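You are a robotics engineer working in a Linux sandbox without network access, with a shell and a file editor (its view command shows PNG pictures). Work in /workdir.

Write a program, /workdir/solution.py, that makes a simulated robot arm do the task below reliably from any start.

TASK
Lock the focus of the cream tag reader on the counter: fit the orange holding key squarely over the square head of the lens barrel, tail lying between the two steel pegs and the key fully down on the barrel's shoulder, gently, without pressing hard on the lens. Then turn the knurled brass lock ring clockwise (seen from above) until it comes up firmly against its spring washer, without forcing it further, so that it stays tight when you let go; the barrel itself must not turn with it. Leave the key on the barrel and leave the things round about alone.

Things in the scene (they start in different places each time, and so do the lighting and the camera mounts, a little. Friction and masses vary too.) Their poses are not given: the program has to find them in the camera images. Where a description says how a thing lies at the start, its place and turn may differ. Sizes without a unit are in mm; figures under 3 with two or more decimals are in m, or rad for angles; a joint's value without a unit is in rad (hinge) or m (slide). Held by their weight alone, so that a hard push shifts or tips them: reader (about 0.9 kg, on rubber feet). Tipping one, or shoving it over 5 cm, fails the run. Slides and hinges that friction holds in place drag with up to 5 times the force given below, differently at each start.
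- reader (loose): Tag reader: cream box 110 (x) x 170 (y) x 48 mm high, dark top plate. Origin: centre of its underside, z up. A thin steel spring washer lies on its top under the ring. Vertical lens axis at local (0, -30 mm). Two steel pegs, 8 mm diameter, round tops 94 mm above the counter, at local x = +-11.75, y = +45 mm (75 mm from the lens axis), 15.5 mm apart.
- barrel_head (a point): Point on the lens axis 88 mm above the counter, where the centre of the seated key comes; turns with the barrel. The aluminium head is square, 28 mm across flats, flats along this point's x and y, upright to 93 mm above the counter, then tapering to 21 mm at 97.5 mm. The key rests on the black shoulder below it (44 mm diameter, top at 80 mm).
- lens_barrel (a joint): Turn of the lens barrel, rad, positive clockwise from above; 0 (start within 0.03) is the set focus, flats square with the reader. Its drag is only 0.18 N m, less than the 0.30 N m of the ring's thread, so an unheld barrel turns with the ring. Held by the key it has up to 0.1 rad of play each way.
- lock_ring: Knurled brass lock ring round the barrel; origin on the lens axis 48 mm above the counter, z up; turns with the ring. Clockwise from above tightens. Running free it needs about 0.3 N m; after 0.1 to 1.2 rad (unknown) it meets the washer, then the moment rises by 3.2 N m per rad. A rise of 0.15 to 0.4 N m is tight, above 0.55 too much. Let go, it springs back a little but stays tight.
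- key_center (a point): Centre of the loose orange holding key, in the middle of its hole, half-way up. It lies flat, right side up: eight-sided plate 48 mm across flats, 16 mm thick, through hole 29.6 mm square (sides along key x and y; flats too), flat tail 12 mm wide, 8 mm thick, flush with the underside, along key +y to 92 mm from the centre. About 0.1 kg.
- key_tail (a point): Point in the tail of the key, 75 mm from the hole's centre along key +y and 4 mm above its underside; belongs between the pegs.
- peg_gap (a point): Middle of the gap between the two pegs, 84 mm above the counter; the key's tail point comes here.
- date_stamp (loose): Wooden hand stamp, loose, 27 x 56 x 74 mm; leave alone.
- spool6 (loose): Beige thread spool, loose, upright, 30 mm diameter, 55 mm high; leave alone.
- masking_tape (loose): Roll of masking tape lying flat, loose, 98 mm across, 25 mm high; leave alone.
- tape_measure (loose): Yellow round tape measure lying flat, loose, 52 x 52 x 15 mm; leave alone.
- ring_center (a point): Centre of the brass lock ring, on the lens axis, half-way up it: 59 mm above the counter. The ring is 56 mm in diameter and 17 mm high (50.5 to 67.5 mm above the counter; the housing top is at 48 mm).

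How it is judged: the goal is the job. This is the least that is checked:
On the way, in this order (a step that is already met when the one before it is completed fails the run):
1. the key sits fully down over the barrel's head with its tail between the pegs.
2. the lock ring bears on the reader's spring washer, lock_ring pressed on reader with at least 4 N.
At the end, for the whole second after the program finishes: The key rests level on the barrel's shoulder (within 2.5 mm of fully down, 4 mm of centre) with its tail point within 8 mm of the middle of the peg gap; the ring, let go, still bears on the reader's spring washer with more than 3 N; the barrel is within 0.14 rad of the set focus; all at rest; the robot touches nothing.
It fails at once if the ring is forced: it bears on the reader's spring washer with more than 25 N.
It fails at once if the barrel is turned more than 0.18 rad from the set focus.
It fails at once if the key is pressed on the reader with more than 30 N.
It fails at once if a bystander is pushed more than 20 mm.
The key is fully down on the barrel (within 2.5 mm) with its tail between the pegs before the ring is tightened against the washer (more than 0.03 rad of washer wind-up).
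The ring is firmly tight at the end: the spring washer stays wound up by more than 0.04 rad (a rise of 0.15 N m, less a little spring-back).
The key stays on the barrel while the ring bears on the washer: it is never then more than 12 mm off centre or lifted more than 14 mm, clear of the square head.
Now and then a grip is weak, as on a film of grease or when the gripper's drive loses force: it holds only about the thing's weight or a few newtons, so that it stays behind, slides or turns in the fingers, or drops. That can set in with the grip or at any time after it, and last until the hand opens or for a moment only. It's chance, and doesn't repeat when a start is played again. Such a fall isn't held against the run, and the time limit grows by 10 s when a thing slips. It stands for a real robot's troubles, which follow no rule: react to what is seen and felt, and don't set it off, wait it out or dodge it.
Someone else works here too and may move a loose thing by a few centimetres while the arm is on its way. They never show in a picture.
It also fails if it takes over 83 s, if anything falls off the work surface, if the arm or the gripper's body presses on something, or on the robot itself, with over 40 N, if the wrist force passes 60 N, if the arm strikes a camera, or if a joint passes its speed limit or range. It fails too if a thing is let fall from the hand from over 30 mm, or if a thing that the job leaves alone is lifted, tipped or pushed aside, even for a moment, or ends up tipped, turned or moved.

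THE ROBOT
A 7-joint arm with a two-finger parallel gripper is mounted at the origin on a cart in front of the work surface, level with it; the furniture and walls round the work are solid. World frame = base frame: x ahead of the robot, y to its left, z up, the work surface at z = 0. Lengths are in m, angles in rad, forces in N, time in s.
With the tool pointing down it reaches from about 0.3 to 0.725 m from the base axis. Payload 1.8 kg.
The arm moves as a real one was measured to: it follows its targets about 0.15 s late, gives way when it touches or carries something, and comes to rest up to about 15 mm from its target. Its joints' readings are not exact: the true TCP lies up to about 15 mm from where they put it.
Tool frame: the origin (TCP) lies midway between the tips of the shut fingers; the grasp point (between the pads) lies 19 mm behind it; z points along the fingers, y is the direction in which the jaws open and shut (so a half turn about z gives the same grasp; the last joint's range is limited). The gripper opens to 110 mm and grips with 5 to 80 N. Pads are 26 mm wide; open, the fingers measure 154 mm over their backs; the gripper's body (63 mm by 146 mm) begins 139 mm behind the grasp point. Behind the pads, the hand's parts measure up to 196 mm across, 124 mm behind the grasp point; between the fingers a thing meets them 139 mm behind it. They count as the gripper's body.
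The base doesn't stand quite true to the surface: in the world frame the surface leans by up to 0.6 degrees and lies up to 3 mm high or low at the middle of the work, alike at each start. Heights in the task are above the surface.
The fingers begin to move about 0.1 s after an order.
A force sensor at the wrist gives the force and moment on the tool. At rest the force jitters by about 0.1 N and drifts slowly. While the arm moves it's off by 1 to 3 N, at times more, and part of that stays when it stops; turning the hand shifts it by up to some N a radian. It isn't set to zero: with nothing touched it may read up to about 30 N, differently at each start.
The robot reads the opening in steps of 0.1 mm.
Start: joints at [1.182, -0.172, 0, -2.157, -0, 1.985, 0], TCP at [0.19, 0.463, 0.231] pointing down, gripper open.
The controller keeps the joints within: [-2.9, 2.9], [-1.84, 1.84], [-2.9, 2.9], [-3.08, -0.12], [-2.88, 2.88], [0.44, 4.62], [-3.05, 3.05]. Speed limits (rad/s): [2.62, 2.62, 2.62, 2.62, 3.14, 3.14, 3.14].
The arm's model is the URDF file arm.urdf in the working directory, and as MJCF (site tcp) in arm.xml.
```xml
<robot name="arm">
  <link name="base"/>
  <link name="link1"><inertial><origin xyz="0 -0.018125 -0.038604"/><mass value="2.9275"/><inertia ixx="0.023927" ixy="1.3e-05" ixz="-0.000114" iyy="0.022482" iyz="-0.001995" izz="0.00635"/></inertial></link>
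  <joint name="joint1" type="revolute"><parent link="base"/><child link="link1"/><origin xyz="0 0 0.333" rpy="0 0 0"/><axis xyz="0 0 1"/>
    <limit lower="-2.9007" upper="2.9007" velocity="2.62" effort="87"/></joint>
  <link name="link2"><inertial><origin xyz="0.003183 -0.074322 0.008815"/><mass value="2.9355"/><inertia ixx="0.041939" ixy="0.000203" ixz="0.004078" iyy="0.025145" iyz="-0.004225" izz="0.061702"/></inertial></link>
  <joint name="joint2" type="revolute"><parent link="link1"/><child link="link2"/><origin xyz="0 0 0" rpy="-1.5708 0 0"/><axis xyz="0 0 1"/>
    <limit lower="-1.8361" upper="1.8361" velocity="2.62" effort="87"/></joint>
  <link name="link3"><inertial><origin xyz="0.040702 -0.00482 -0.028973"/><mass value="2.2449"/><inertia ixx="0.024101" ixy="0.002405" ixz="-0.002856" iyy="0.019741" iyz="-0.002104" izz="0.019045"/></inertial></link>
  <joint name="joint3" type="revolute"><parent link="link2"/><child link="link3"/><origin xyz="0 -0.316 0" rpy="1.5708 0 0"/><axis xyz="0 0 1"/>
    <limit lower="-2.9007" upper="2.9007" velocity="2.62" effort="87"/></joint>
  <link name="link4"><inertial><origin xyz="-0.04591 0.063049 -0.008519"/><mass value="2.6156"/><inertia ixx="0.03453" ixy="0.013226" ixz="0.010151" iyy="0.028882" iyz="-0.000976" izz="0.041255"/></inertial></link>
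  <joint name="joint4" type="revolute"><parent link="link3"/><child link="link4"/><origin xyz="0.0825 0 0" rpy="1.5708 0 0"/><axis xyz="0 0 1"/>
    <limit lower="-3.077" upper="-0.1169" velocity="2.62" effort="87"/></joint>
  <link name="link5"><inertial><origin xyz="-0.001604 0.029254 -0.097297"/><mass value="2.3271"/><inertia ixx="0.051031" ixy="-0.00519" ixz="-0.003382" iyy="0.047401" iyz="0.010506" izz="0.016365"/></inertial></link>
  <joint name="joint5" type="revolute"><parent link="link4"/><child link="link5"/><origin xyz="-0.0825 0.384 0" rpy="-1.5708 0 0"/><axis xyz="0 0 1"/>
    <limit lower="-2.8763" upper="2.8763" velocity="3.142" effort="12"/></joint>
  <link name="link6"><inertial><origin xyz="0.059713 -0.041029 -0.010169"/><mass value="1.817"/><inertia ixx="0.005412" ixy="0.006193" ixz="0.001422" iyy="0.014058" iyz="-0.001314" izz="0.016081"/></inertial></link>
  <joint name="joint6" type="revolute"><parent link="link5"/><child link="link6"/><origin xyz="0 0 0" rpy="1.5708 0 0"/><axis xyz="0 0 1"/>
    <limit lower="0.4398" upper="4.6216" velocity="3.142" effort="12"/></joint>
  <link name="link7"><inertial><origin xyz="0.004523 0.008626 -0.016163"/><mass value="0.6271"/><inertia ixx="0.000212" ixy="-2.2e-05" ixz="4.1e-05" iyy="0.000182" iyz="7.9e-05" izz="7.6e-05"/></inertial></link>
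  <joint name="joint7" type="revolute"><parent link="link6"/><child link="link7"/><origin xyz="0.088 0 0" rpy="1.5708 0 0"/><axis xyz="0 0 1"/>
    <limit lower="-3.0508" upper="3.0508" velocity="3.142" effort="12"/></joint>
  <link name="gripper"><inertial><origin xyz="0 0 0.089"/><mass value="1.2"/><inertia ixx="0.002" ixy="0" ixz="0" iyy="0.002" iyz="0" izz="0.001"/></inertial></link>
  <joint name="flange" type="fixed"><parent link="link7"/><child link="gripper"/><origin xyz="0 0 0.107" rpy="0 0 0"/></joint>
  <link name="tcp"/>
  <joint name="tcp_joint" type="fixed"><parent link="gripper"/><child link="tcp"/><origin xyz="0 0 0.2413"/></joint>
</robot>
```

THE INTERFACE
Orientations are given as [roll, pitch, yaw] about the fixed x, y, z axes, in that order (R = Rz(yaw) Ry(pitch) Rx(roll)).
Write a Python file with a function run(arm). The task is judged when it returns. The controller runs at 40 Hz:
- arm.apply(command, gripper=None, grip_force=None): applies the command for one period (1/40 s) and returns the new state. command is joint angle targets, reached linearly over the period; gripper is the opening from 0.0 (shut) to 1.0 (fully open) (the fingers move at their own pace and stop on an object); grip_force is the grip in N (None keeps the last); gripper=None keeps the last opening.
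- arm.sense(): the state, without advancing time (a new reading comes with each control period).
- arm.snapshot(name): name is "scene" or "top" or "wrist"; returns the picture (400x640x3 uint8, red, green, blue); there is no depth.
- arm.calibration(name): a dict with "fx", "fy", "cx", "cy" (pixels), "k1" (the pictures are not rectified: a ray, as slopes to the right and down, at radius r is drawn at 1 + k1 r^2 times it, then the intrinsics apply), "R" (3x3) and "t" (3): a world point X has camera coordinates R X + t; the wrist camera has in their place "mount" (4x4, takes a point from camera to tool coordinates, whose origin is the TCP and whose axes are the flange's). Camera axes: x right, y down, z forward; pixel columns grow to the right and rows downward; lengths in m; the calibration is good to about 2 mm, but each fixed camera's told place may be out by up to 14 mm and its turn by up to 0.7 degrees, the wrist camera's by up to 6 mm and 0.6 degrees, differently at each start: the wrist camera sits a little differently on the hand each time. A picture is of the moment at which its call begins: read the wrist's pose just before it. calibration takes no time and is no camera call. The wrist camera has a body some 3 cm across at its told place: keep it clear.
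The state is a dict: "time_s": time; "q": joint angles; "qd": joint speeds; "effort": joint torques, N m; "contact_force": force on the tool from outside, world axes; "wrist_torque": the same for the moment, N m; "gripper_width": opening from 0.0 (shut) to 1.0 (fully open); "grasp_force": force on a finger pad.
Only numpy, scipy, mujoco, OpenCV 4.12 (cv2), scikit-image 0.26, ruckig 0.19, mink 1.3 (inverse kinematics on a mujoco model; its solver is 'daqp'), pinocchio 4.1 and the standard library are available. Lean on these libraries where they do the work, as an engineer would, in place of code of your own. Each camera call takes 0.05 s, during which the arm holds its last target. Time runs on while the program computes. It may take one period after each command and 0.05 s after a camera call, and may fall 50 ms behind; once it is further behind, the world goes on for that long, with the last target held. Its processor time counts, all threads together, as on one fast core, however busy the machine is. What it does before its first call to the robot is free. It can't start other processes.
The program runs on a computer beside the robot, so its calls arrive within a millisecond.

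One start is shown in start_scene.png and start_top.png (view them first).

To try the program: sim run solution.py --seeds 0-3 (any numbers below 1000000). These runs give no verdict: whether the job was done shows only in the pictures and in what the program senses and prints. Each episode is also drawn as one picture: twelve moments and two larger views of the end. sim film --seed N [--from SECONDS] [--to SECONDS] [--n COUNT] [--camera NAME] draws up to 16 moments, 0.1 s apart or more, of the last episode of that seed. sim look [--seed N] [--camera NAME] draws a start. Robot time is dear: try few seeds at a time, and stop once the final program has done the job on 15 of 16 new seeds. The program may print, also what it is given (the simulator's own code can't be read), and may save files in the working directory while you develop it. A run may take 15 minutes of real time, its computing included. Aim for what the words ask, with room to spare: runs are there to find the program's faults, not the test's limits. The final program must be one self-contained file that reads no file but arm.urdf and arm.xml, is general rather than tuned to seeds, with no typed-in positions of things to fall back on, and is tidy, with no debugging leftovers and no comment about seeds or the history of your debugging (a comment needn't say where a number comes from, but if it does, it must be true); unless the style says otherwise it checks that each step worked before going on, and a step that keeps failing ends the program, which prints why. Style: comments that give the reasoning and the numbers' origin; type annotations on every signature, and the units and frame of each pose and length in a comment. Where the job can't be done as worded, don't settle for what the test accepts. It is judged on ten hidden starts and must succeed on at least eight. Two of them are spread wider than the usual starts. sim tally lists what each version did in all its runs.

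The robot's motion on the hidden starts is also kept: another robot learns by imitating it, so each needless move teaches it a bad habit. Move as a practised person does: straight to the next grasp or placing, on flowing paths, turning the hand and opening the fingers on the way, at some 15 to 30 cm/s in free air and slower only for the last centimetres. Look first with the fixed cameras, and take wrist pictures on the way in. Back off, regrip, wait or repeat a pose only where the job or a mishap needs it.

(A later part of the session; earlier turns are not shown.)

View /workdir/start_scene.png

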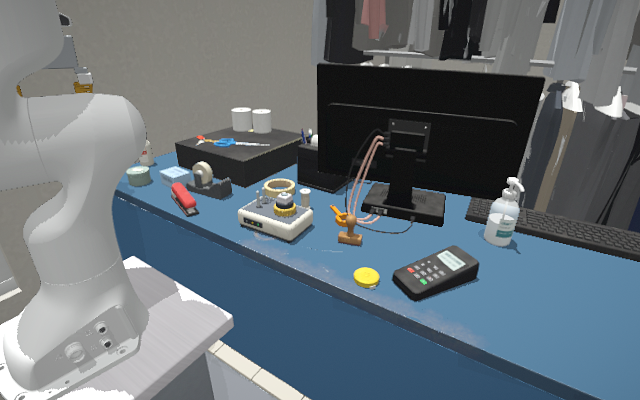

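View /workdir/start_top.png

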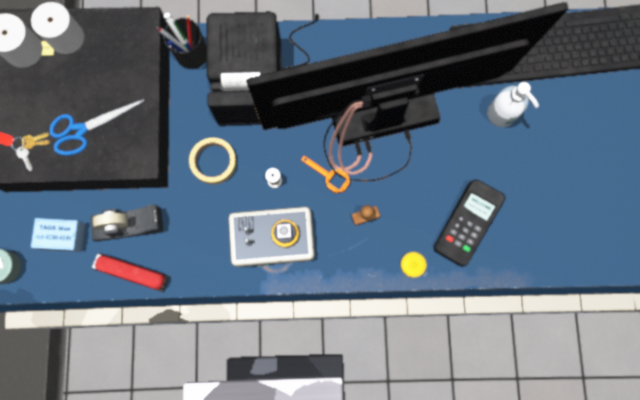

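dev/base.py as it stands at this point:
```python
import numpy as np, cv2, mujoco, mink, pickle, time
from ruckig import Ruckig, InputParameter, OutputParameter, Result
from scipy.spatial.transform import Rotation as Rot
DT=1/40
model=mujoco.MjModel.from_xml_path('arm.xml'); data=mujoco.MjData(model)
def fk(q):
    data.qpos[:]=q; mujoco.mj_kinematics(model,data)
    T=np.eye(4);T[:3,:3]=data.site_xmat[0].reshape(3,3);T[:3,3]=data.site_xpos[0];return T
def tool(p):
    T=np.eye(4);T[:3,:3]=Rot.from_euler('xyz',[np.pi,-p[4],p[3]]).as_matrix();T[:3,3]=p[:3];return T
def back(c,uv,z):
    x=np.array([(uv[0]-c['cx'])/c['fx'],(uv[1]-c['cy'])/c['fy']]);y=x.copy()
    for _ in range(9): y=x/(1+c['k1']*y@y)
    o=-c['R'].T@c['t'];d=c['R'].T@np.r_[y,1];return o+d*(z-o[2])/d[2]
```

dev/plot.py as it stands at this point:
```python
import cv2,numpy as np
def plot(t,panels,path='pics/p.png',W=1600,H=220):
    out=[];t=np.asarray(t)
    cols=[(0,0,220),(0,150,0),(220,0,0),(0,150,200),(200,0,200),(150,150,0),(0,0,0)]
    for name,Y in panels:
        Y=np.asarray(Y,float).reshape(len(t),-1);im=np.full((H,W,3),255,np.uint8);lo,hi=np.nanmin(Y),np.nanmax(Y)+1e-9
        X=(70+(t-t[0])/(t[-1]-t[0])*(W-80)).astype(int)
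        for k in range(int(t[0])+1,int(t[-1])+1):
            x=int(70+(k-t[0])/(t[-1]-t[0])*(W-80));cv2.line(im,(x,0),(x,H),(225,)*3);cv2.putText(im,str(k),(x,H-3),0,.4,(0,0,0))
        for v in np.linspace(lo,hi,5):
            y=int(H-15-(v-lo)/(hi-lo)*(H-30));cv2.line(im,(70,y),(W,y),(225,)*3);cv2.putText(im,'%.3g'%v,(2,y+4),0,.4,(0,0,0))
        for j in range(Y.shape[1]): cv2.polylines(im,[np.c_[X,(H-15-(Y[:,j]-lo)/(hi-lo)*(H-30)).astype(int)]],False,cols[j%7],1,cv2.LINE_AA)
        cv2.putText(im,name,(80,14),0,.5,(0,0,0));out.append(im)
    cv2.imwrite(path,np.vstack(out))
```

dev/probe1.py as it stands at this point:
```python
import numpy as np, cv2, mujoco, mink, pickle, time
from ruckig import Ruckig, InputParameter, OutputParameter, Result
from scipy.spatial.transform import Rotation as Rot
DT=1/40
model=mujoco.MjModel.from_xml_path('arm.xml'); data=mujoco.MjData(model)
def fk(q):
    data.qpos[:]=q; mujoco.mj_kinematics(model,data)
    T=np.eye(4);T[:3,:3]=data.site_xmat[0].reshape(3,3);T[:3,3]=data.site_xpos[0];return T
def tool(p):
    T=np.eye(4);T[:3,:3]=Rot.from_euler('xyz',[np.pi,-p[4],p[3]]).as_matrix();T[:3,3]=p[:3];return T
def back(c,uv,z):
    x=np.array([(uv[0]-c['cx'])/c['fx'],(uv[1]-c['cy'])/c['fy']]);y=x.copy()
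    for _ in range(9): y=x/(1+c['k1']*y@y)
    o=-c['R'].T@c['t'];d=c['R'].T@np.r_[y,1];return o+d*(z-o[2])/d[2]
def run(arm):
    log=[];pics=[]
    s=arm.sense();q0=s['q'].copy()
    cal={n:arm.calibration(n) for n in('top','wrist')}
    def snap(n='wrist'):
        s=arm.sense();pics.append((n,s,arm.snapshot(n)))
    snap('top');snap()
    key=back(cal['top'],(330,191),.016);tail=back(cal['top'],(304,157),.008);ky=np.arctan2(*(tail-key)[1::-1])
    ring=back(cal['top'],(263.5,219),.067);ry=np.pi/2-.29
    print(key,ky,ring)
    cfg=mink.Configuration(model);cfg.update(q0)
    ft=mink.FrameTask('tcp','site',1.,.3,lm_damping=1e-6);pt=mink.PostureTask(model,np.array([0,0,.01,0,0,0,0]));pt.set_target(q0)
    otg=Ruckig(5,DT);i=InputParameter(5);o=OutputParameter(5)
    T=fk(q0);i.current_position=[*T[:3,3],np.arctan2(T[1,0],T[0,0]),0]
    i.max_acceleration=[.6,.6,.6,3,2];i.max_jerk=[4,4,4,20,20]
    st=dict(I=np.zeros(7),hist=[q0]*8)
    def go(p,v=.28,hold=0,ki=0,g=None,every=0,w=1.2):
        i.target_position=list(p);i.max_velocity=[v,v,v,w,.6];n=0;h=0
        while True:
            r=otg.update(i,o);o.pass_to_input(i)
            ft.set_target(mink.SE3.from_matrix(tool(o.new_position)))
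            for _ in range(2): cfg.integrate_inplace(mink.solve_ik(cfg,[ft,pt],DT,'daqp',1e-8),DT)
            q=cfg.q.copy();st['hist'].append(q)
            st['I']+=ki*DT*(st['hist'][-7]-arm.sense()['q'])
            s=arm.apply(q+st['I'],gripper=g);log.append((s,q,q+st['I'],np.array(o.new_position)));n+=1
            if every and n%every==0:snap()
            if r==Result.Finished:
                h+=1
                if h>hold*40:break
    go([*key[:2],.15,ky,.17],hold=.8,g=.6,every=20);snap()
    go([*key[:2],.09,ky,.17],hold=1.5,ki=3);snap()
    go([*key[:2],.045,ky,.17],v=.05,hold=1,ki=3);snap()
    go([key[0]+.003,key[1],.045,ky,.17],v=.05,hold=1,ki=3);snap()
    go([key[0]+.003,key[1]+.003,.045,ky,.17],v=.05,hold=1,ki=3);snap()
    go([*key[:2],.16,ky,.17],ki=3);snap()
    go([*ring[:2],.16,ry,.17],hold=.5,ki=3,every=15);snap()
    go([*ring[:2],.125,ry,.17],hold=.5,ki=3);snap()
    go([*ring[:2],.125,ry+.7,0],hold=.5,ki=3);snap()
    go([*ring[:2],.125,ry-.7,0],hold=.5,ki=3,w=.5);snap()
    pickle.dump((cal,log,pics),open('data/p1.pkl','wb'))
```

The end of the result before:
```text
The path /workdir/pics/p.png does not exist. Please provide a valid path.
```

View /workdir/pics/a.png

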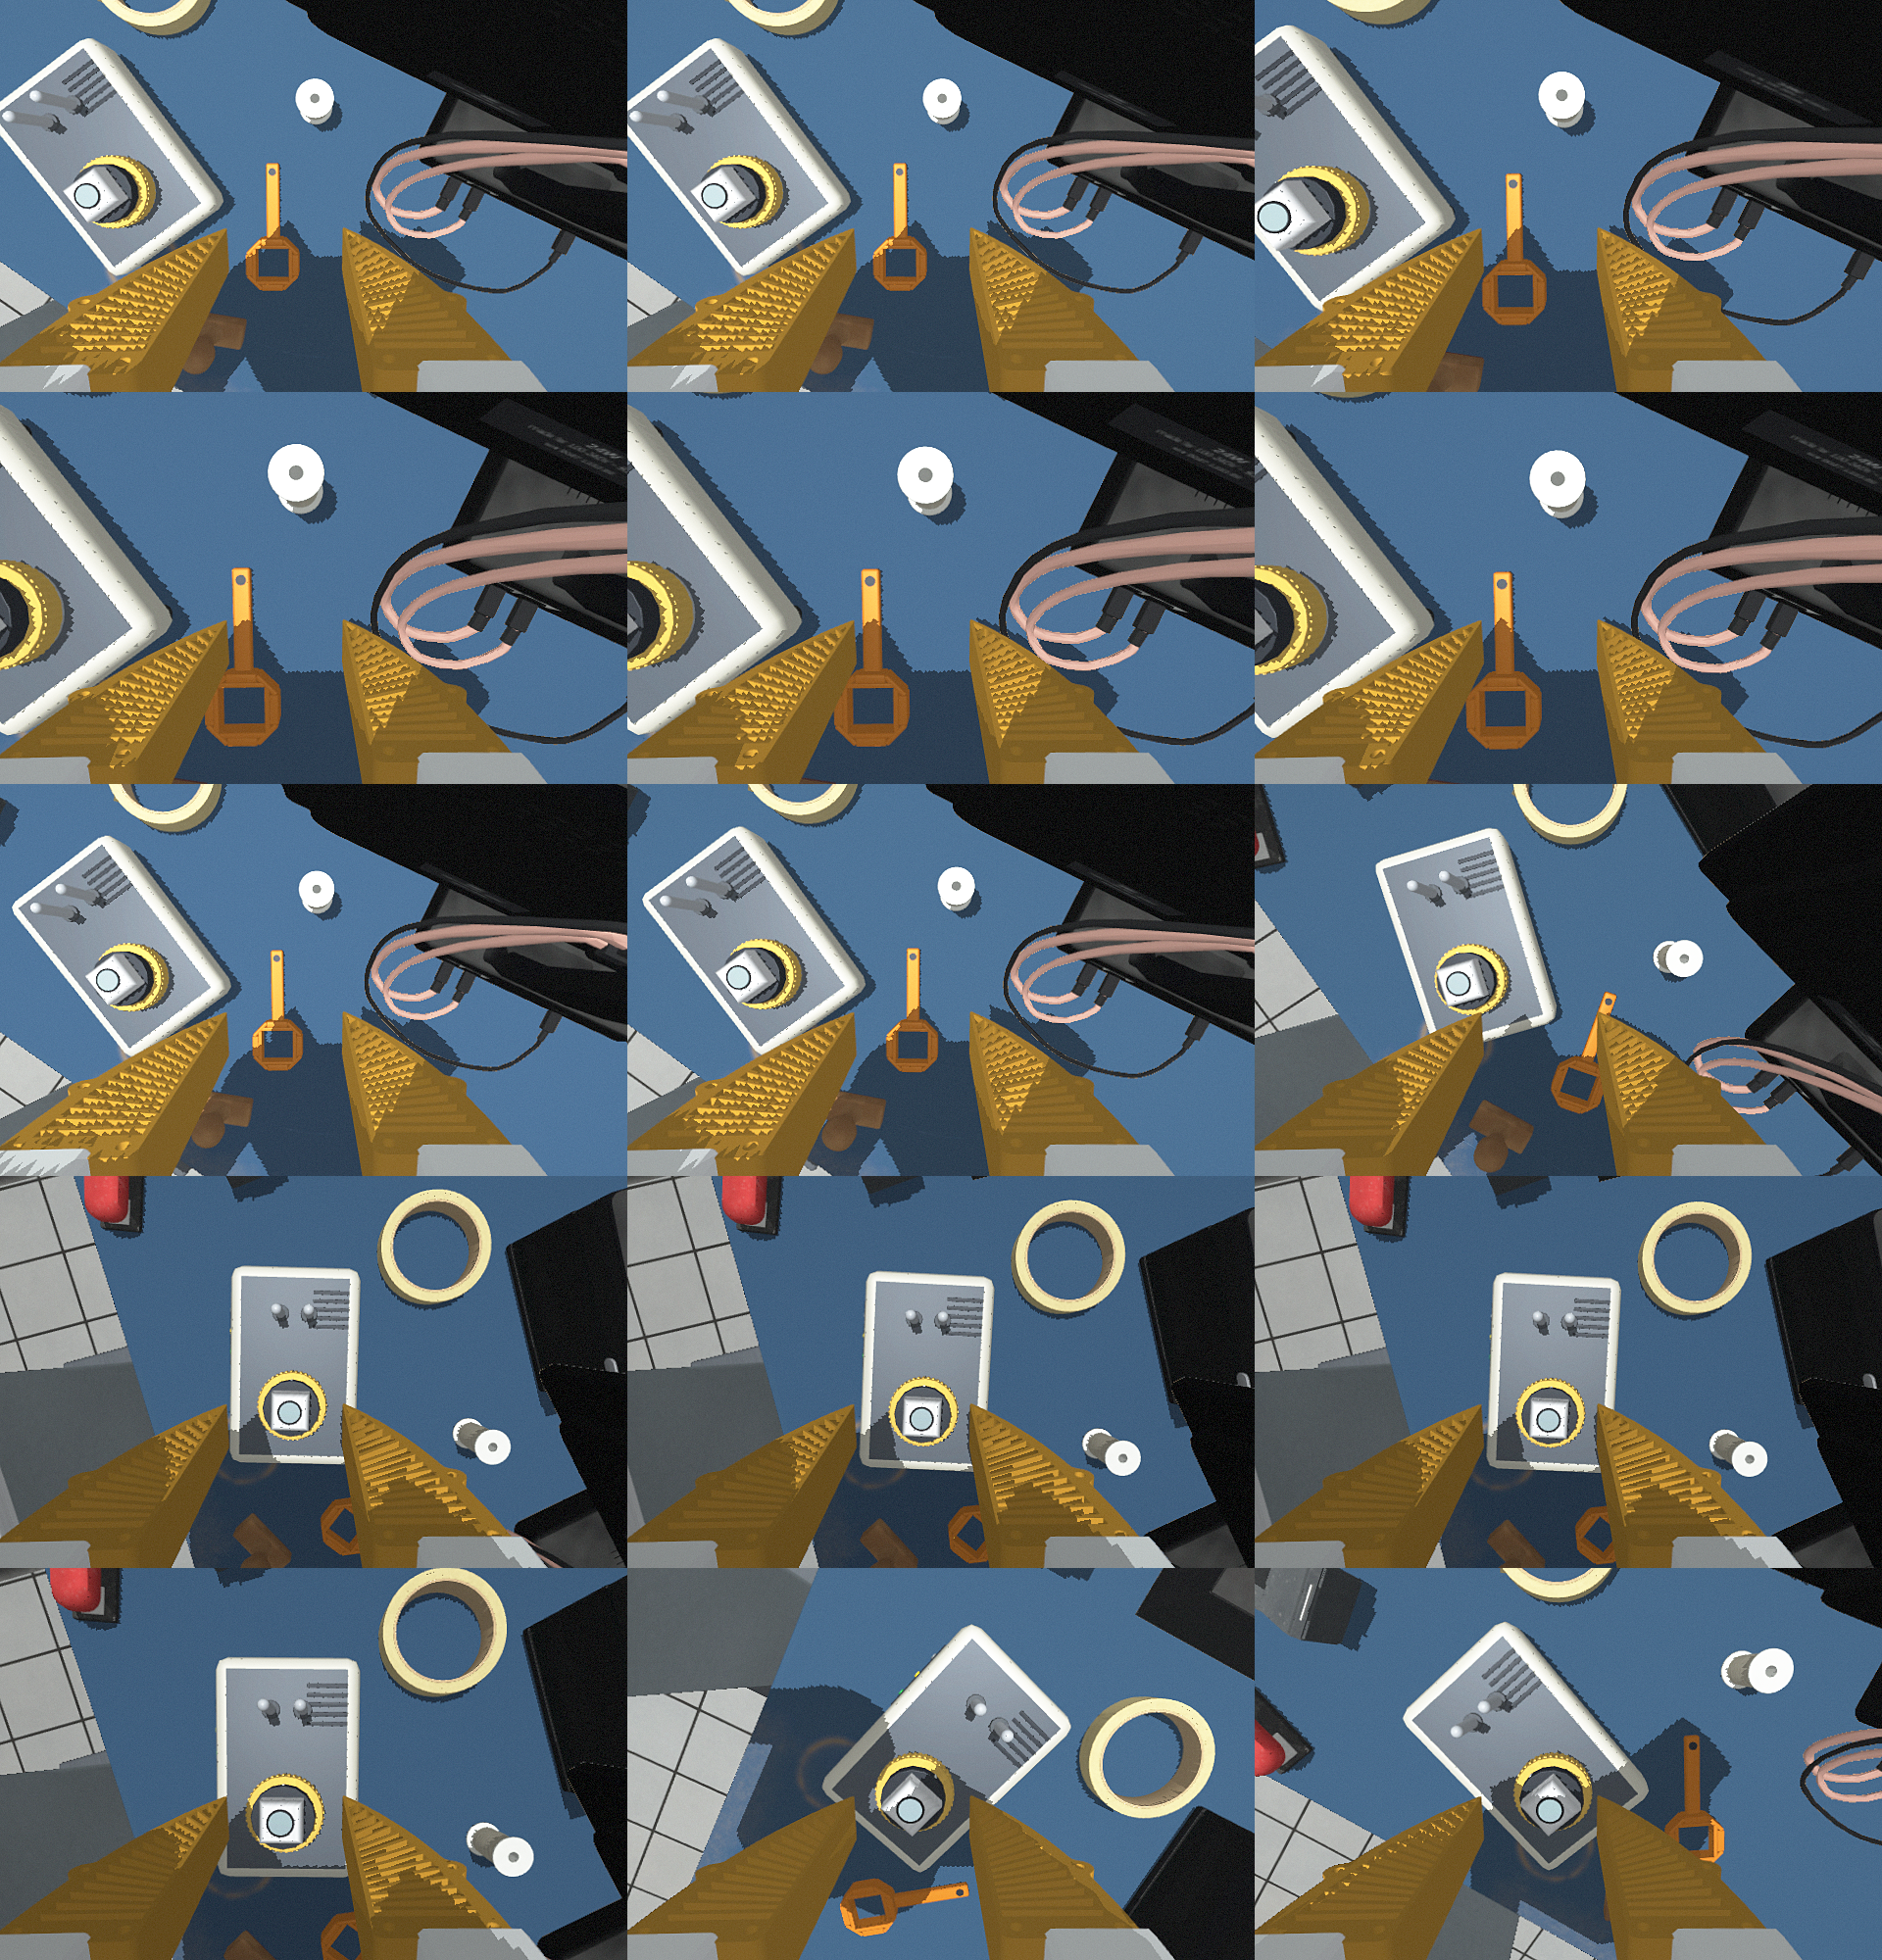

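```bash
cd /workdir; cat > dev/an1.py <<'E'
from base import *;from plot import plot
cal,log,pics=pickle.load(open('data/p1.pkl','rb'))
t=[l[0]['time_s'] for l in log];q=np.array([l[0]['q'] for l in log]);qr=np.array([l[1] for l in log]);qc=np.array([l[2] for l in log])
P=np.array([fk(x)[:3,3] for x in q]);Pr=np.array([fk(x)[:3,3] for x in qr])
d=lambda a:np.r_[np.repeat(a[:1],6,0),a[:-6]]
plot(t,[('ref',Pr),('pos err mm vs delayed ref',np.clip(1e3*(P-d(Pr)),-15,15)),('q-qcmd delayed mrad',np.clip(1e3*(q-d(qc)),-30,30)),('q-qref delayed mrad',np.clip(1e3*(q-d(qr)),-30,30)),('F',np.array([l[0]['contact_force']-log[0][0]['contact_force'] for l in log])),('M',np.array([l[0]['wrist_torque']-log[0][0]['wrist_torque'] for l in log])),('eff7',[l[0]['effort'][6] for l in log])])
z=lambda k,x,y:cv2.resize(pics[k][2][y:y+260,x:x+200,::-1],None,fx=4,fy=4,interpolation=cv2.INTER_NEAREST)
cv2.imwrite('pics/a.png',np.hstack([z(-10,170,140),z(-3,190,75)]))
E
python dev/an1.py
```

View /workdir/pics/p.png

View /workdir/pics/a.png

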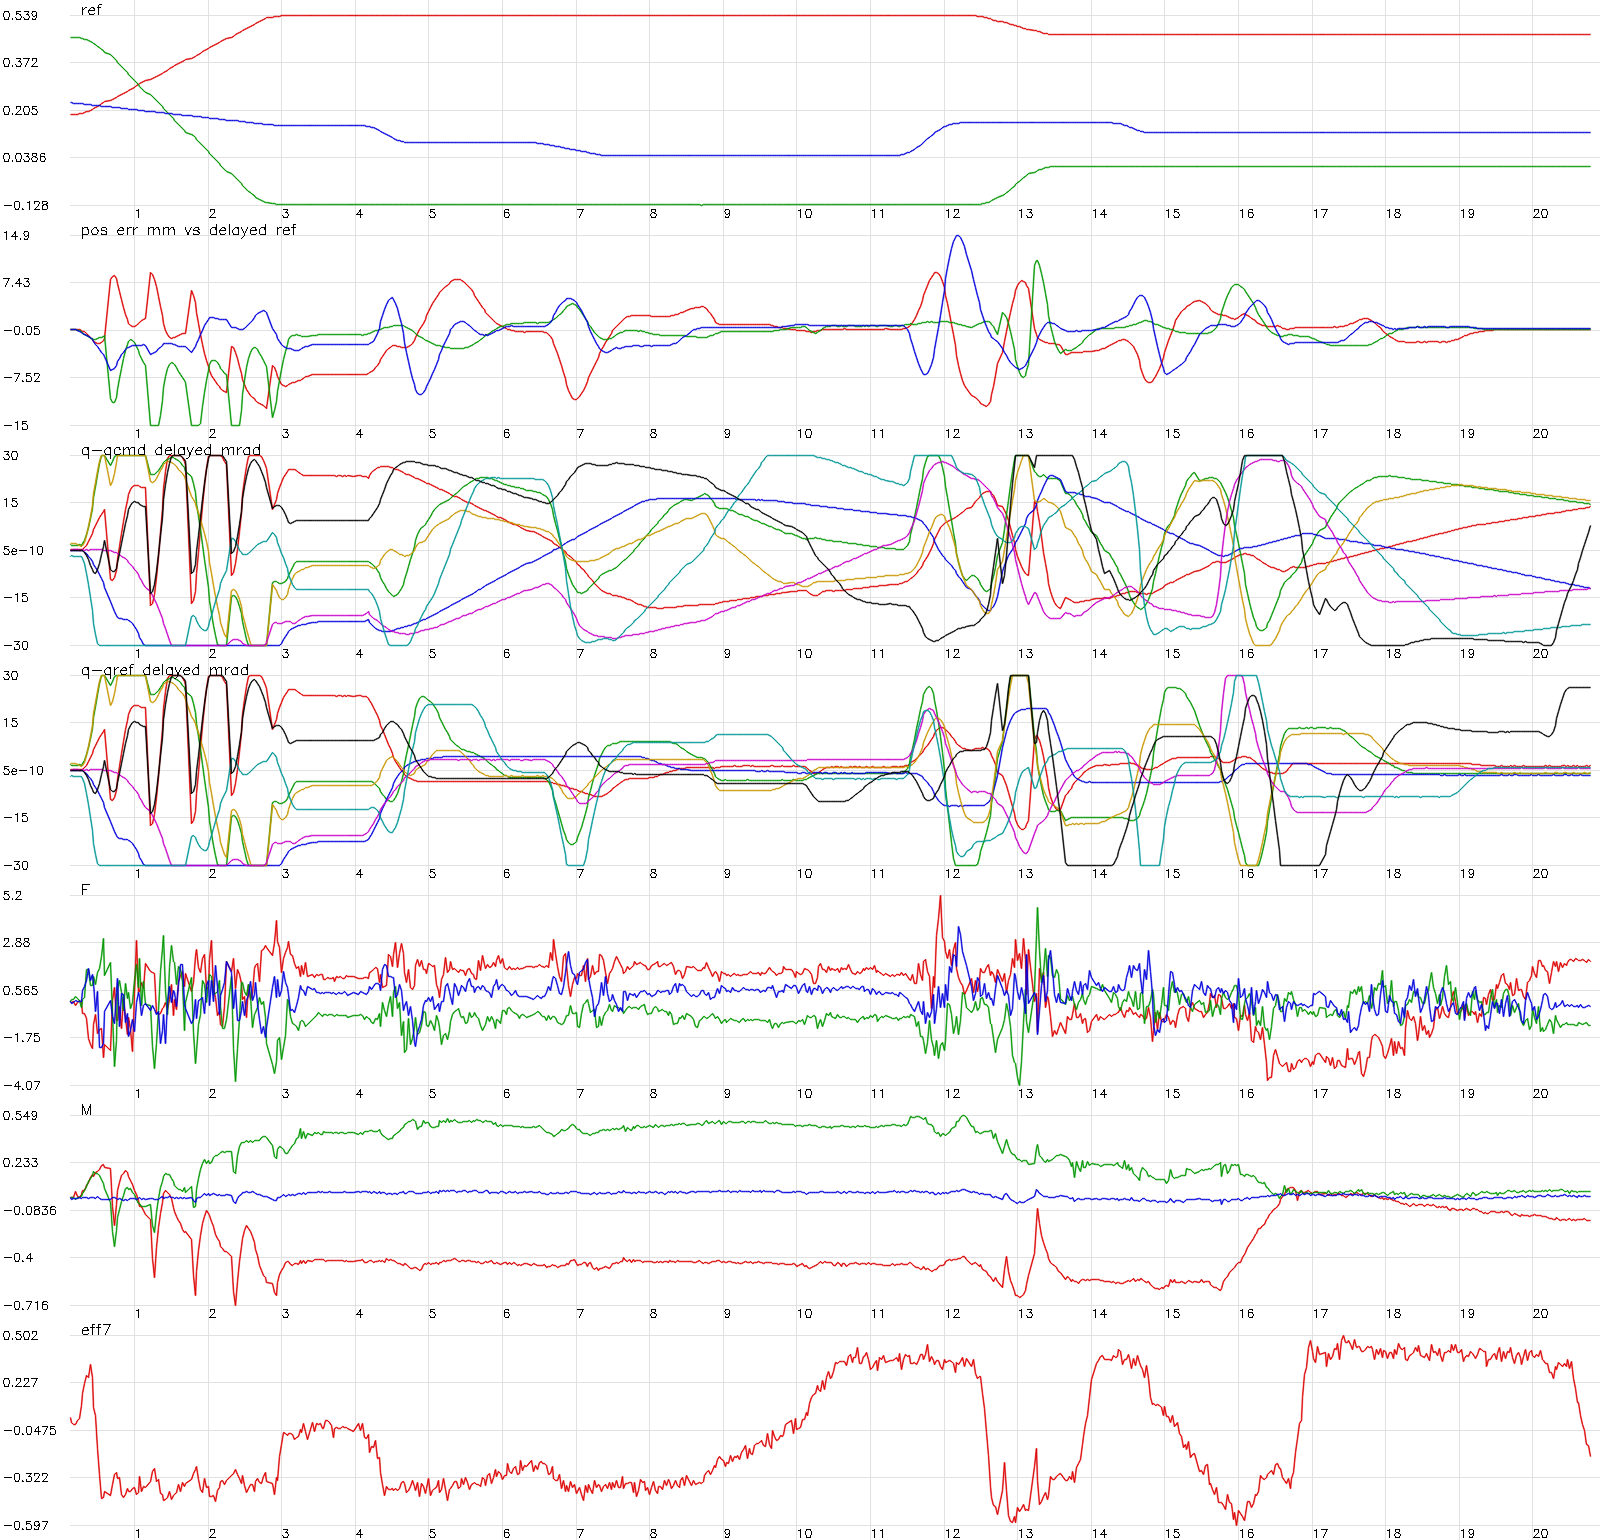

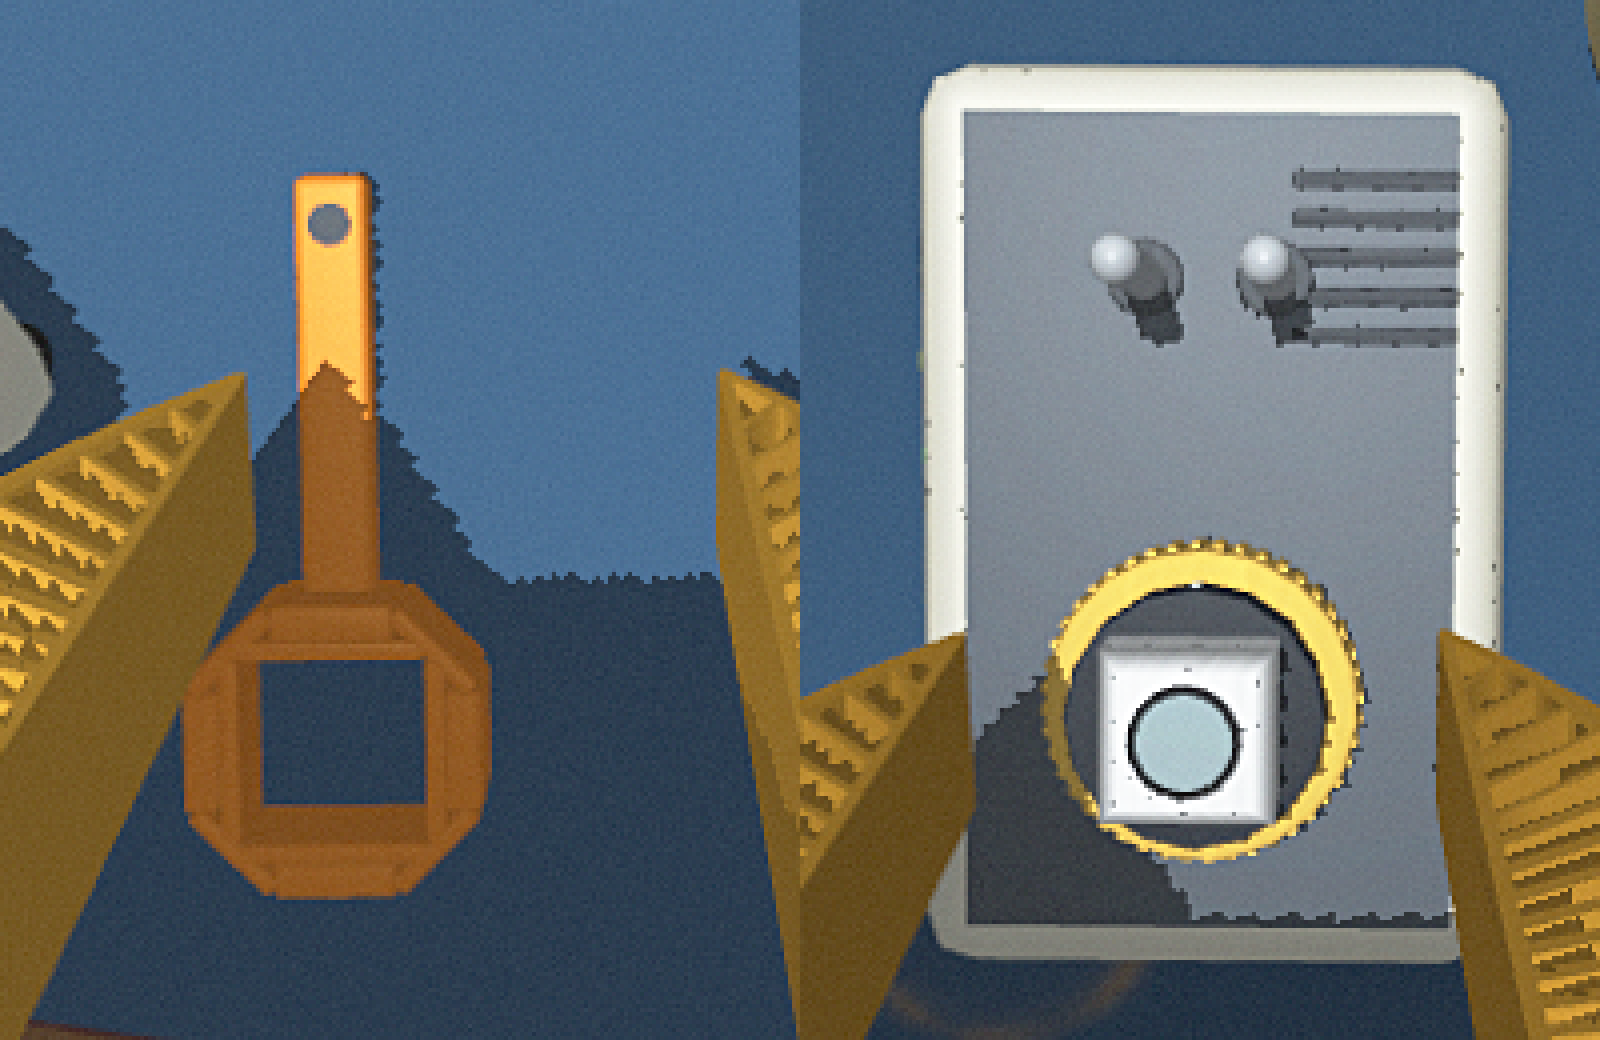

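```bash
cd /workdir; cat > dev/an2.py <<'E'
from base import *;from plot import plot
np.set_printoptions(precision=3,suppress=True,linewidth=160)
cal,log,pics=pickle.load(open('data/p1.pkl','rb'))
t=np.array([l[0]['time_s'] for l in log]);q=np.array([l[0]['q'] for l in log]);qd=np.array([l[0]['qd'] for l in log]);qc=np.array([l[2] for l in log]);ef=np.array([l[0]['effort'] for l in log])
G=[];Js=[];Ms=[]
for x,v in zip(q,qd):
    data.qpos[:]=x;data.qvel[:]=v;mujoco.mj_forward(model,data);G.append(data.qfrc_bias.copy())
    jp=np.zeros((3,7));jr=jp.copy();mujoco.mj_jacSite(model,data,jp,jr,0);Js.append(np.r_[jp,jr])
G=np.array(G);Js=np.array(Js);tau=ef-G
Rz=np.array([fk(x)[:3,2] for x in q])
# knots of the command incl. holds
tk=np.r_[t-DT+1e-6,t];qk=np.r_[np.r_[qc[:1],qc[:-1]],qc];o=np.argsort(tk);tk=tk[o];qk=qk[o]
for off in (0,.134,.2413):
  for lag in (0,.0125,.025,.0375,.05,.075):
    qq=np.array([np.interp(t-lag,tk,qk[:,j]) for j in range(7)]).T;e=qq-q
    A=[]
    for k in range(len(t)):
        J=Js[k].copy();r=-off*Rz[k];J[:3]+=np.cross(J[3:].T,r).T
        P=J[:3].T@J[:3];R=J[3:].T@J[3:]
        A.append(np.c_[np.diag(e[k]),P@e[k],R@e[k],-np.diag(qd[k]),-P@qd[k],-R@qd[k],np.eye(7)])
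    A=np.vstack(A);x=np.linalg.lstsq(A,tau.ravel(),rcond=None)[0];r=(A@x-tau.ravel()).reshape(-1,7)
    print(off,lag,r.std().round(3),x[:18].round(1))
plot(t,[(f'tau{j+1}, 5qd',np.c_[tau[:,j],np.clip(20*qd[:,j],-1,1)]) for j in range(7)])
E
python dev/an2.py
```

View /workdir/pics/p.png

```text
0 0 0.456 [ 48.3  64.1  45.1  21.4  36.4  21.5  10.  158.   -1.3  10.2   9.6  -3.3   5.4   6.7   3.4   1.9   5.6  -1. ]
0 0.0125 0.449 [ 49.3  68.7  45.1  23.5  37.3  22.3  10.7 170.1  -1.8   9.7   9.9  -3.9   5.7   6.6   3.4   1.9   5.3  -1.1]
0 0.025 0.446 [ 50.   73.7  45.1  25.5  37.9  23.2  11.3 182.4  -2.4   9.1  10.2  -4.5   5.9   6.4   3.4   1.9   4.8  -1.2]
0 0.0375 0.444 [ 51.6  78.7  45.1  27.3  38.3  23.9  11.9 195.5  -3.2   8.7  10.4  -5.    6.    6.1   3.4   1.8   4.1  -1.3]
0 0.05 0.447 [ 52.4  83.8  45.1  28.8  38.4  24.8  12.4 207.2  -4.1   8.1  10.5  -5.5   6.    5.8   3.3   1.7   3.   -1.4]
0 0.075 0.476 [ 52.3  93.5  45.3  29.9  38.6  26.8  12.9 217.9  -6.3   6.9  10.2  -6.1   5.6   4.9   3.    1.5  -0.6  -1.6]
0.134 0 0.362 [ 39.9  48.8  51.8  17.3  35.2  24.2   8.4 306.1   2.8   9.1   7.8   4.9   5.1   5.8   3.6   1.6  21.4  -0.1]
0.134 0.0125 0.341 [ 40.8  51.7  51.5  19.3  36.   24.9   9.1 340.8   3.2   8.7   8.1   4.1   5.4   5.7   3.6   1.6  22.   -0. ]
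0.134 0.025 0.322 [ 41.3  55.   51.   21.3  36.7  25.5   9.8 379.1   3.6   8.1   8.4   2.9   5.8   5.6   3.6   1.6  22.2   0. ]
0.134 0.0375 0.299 [ 43.   57.6  50.6  23.1  37.1  26.1  10.5 426.1   3.9   7.7   8.5   2.2   6.1   5.3   3.6   1.6  22.4   0. ]
0.134 0.05 0.285 [ 44.   60.7  49.9  24.6  37.2  26.7  10.9 473.4   4.    7.2   8.6   1.1   6.2   5.    3.5   1.6  21.8   0. ]
0.134 0.075 0.314 [ 45.4  67.9  49.   25.6  37.1  28.2  11.4 548.7   3.1   6.2   8.8  -0.2   6.2   4.2   3.3   1.3  16.5  -0.2]
0.2413 0 0.325 [ 35.8  33.6  54.1  18.   32.6  24.6   7.5 381.9   6.    8.3   6.3   8.5   4.8   4.9   2.9   1.3  30.5   0.8]
0.2413 0.0125 0.292 [ 36.4  34.1  53.7  20.   33.6  25.    8.1 431.8   7.4   7.9   6.5   7.7   5.1   4.8   2.8   1.3  31.7   1. ]
0.2413 0.025 0.259 [ 36.5  34.6  52.9  22.   34.4  25.2   8.8 488.8   9.    7.3   6.7   6.5   5.5   4.7   2.7   1.3  32.6   1.3]
0.2413 0.0375 0.204 [ 37.8  33.   52.2  23.8  34.8  25.3   9.4 566.   11.    6.9   6.6   5.9   5.8   4.4   2.6   1.4  34.1   1.5]
0.2413 0.05 0.149 [ 38.4  31.5  51.1  25.4  35.1  25.3   9.9 649.6  13.    6.3   6.6   4.8   6.1   4.    2.4   1.3  34.6   1.8]
0.2413 0.075 0.133 [ 39.3  28.5  49.1  26.1  35.1  25.5   9.9 820.1  15.9   5.2   6.7   3.6   6.2   3.1   2.    1.1  30.7   1.9]
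```

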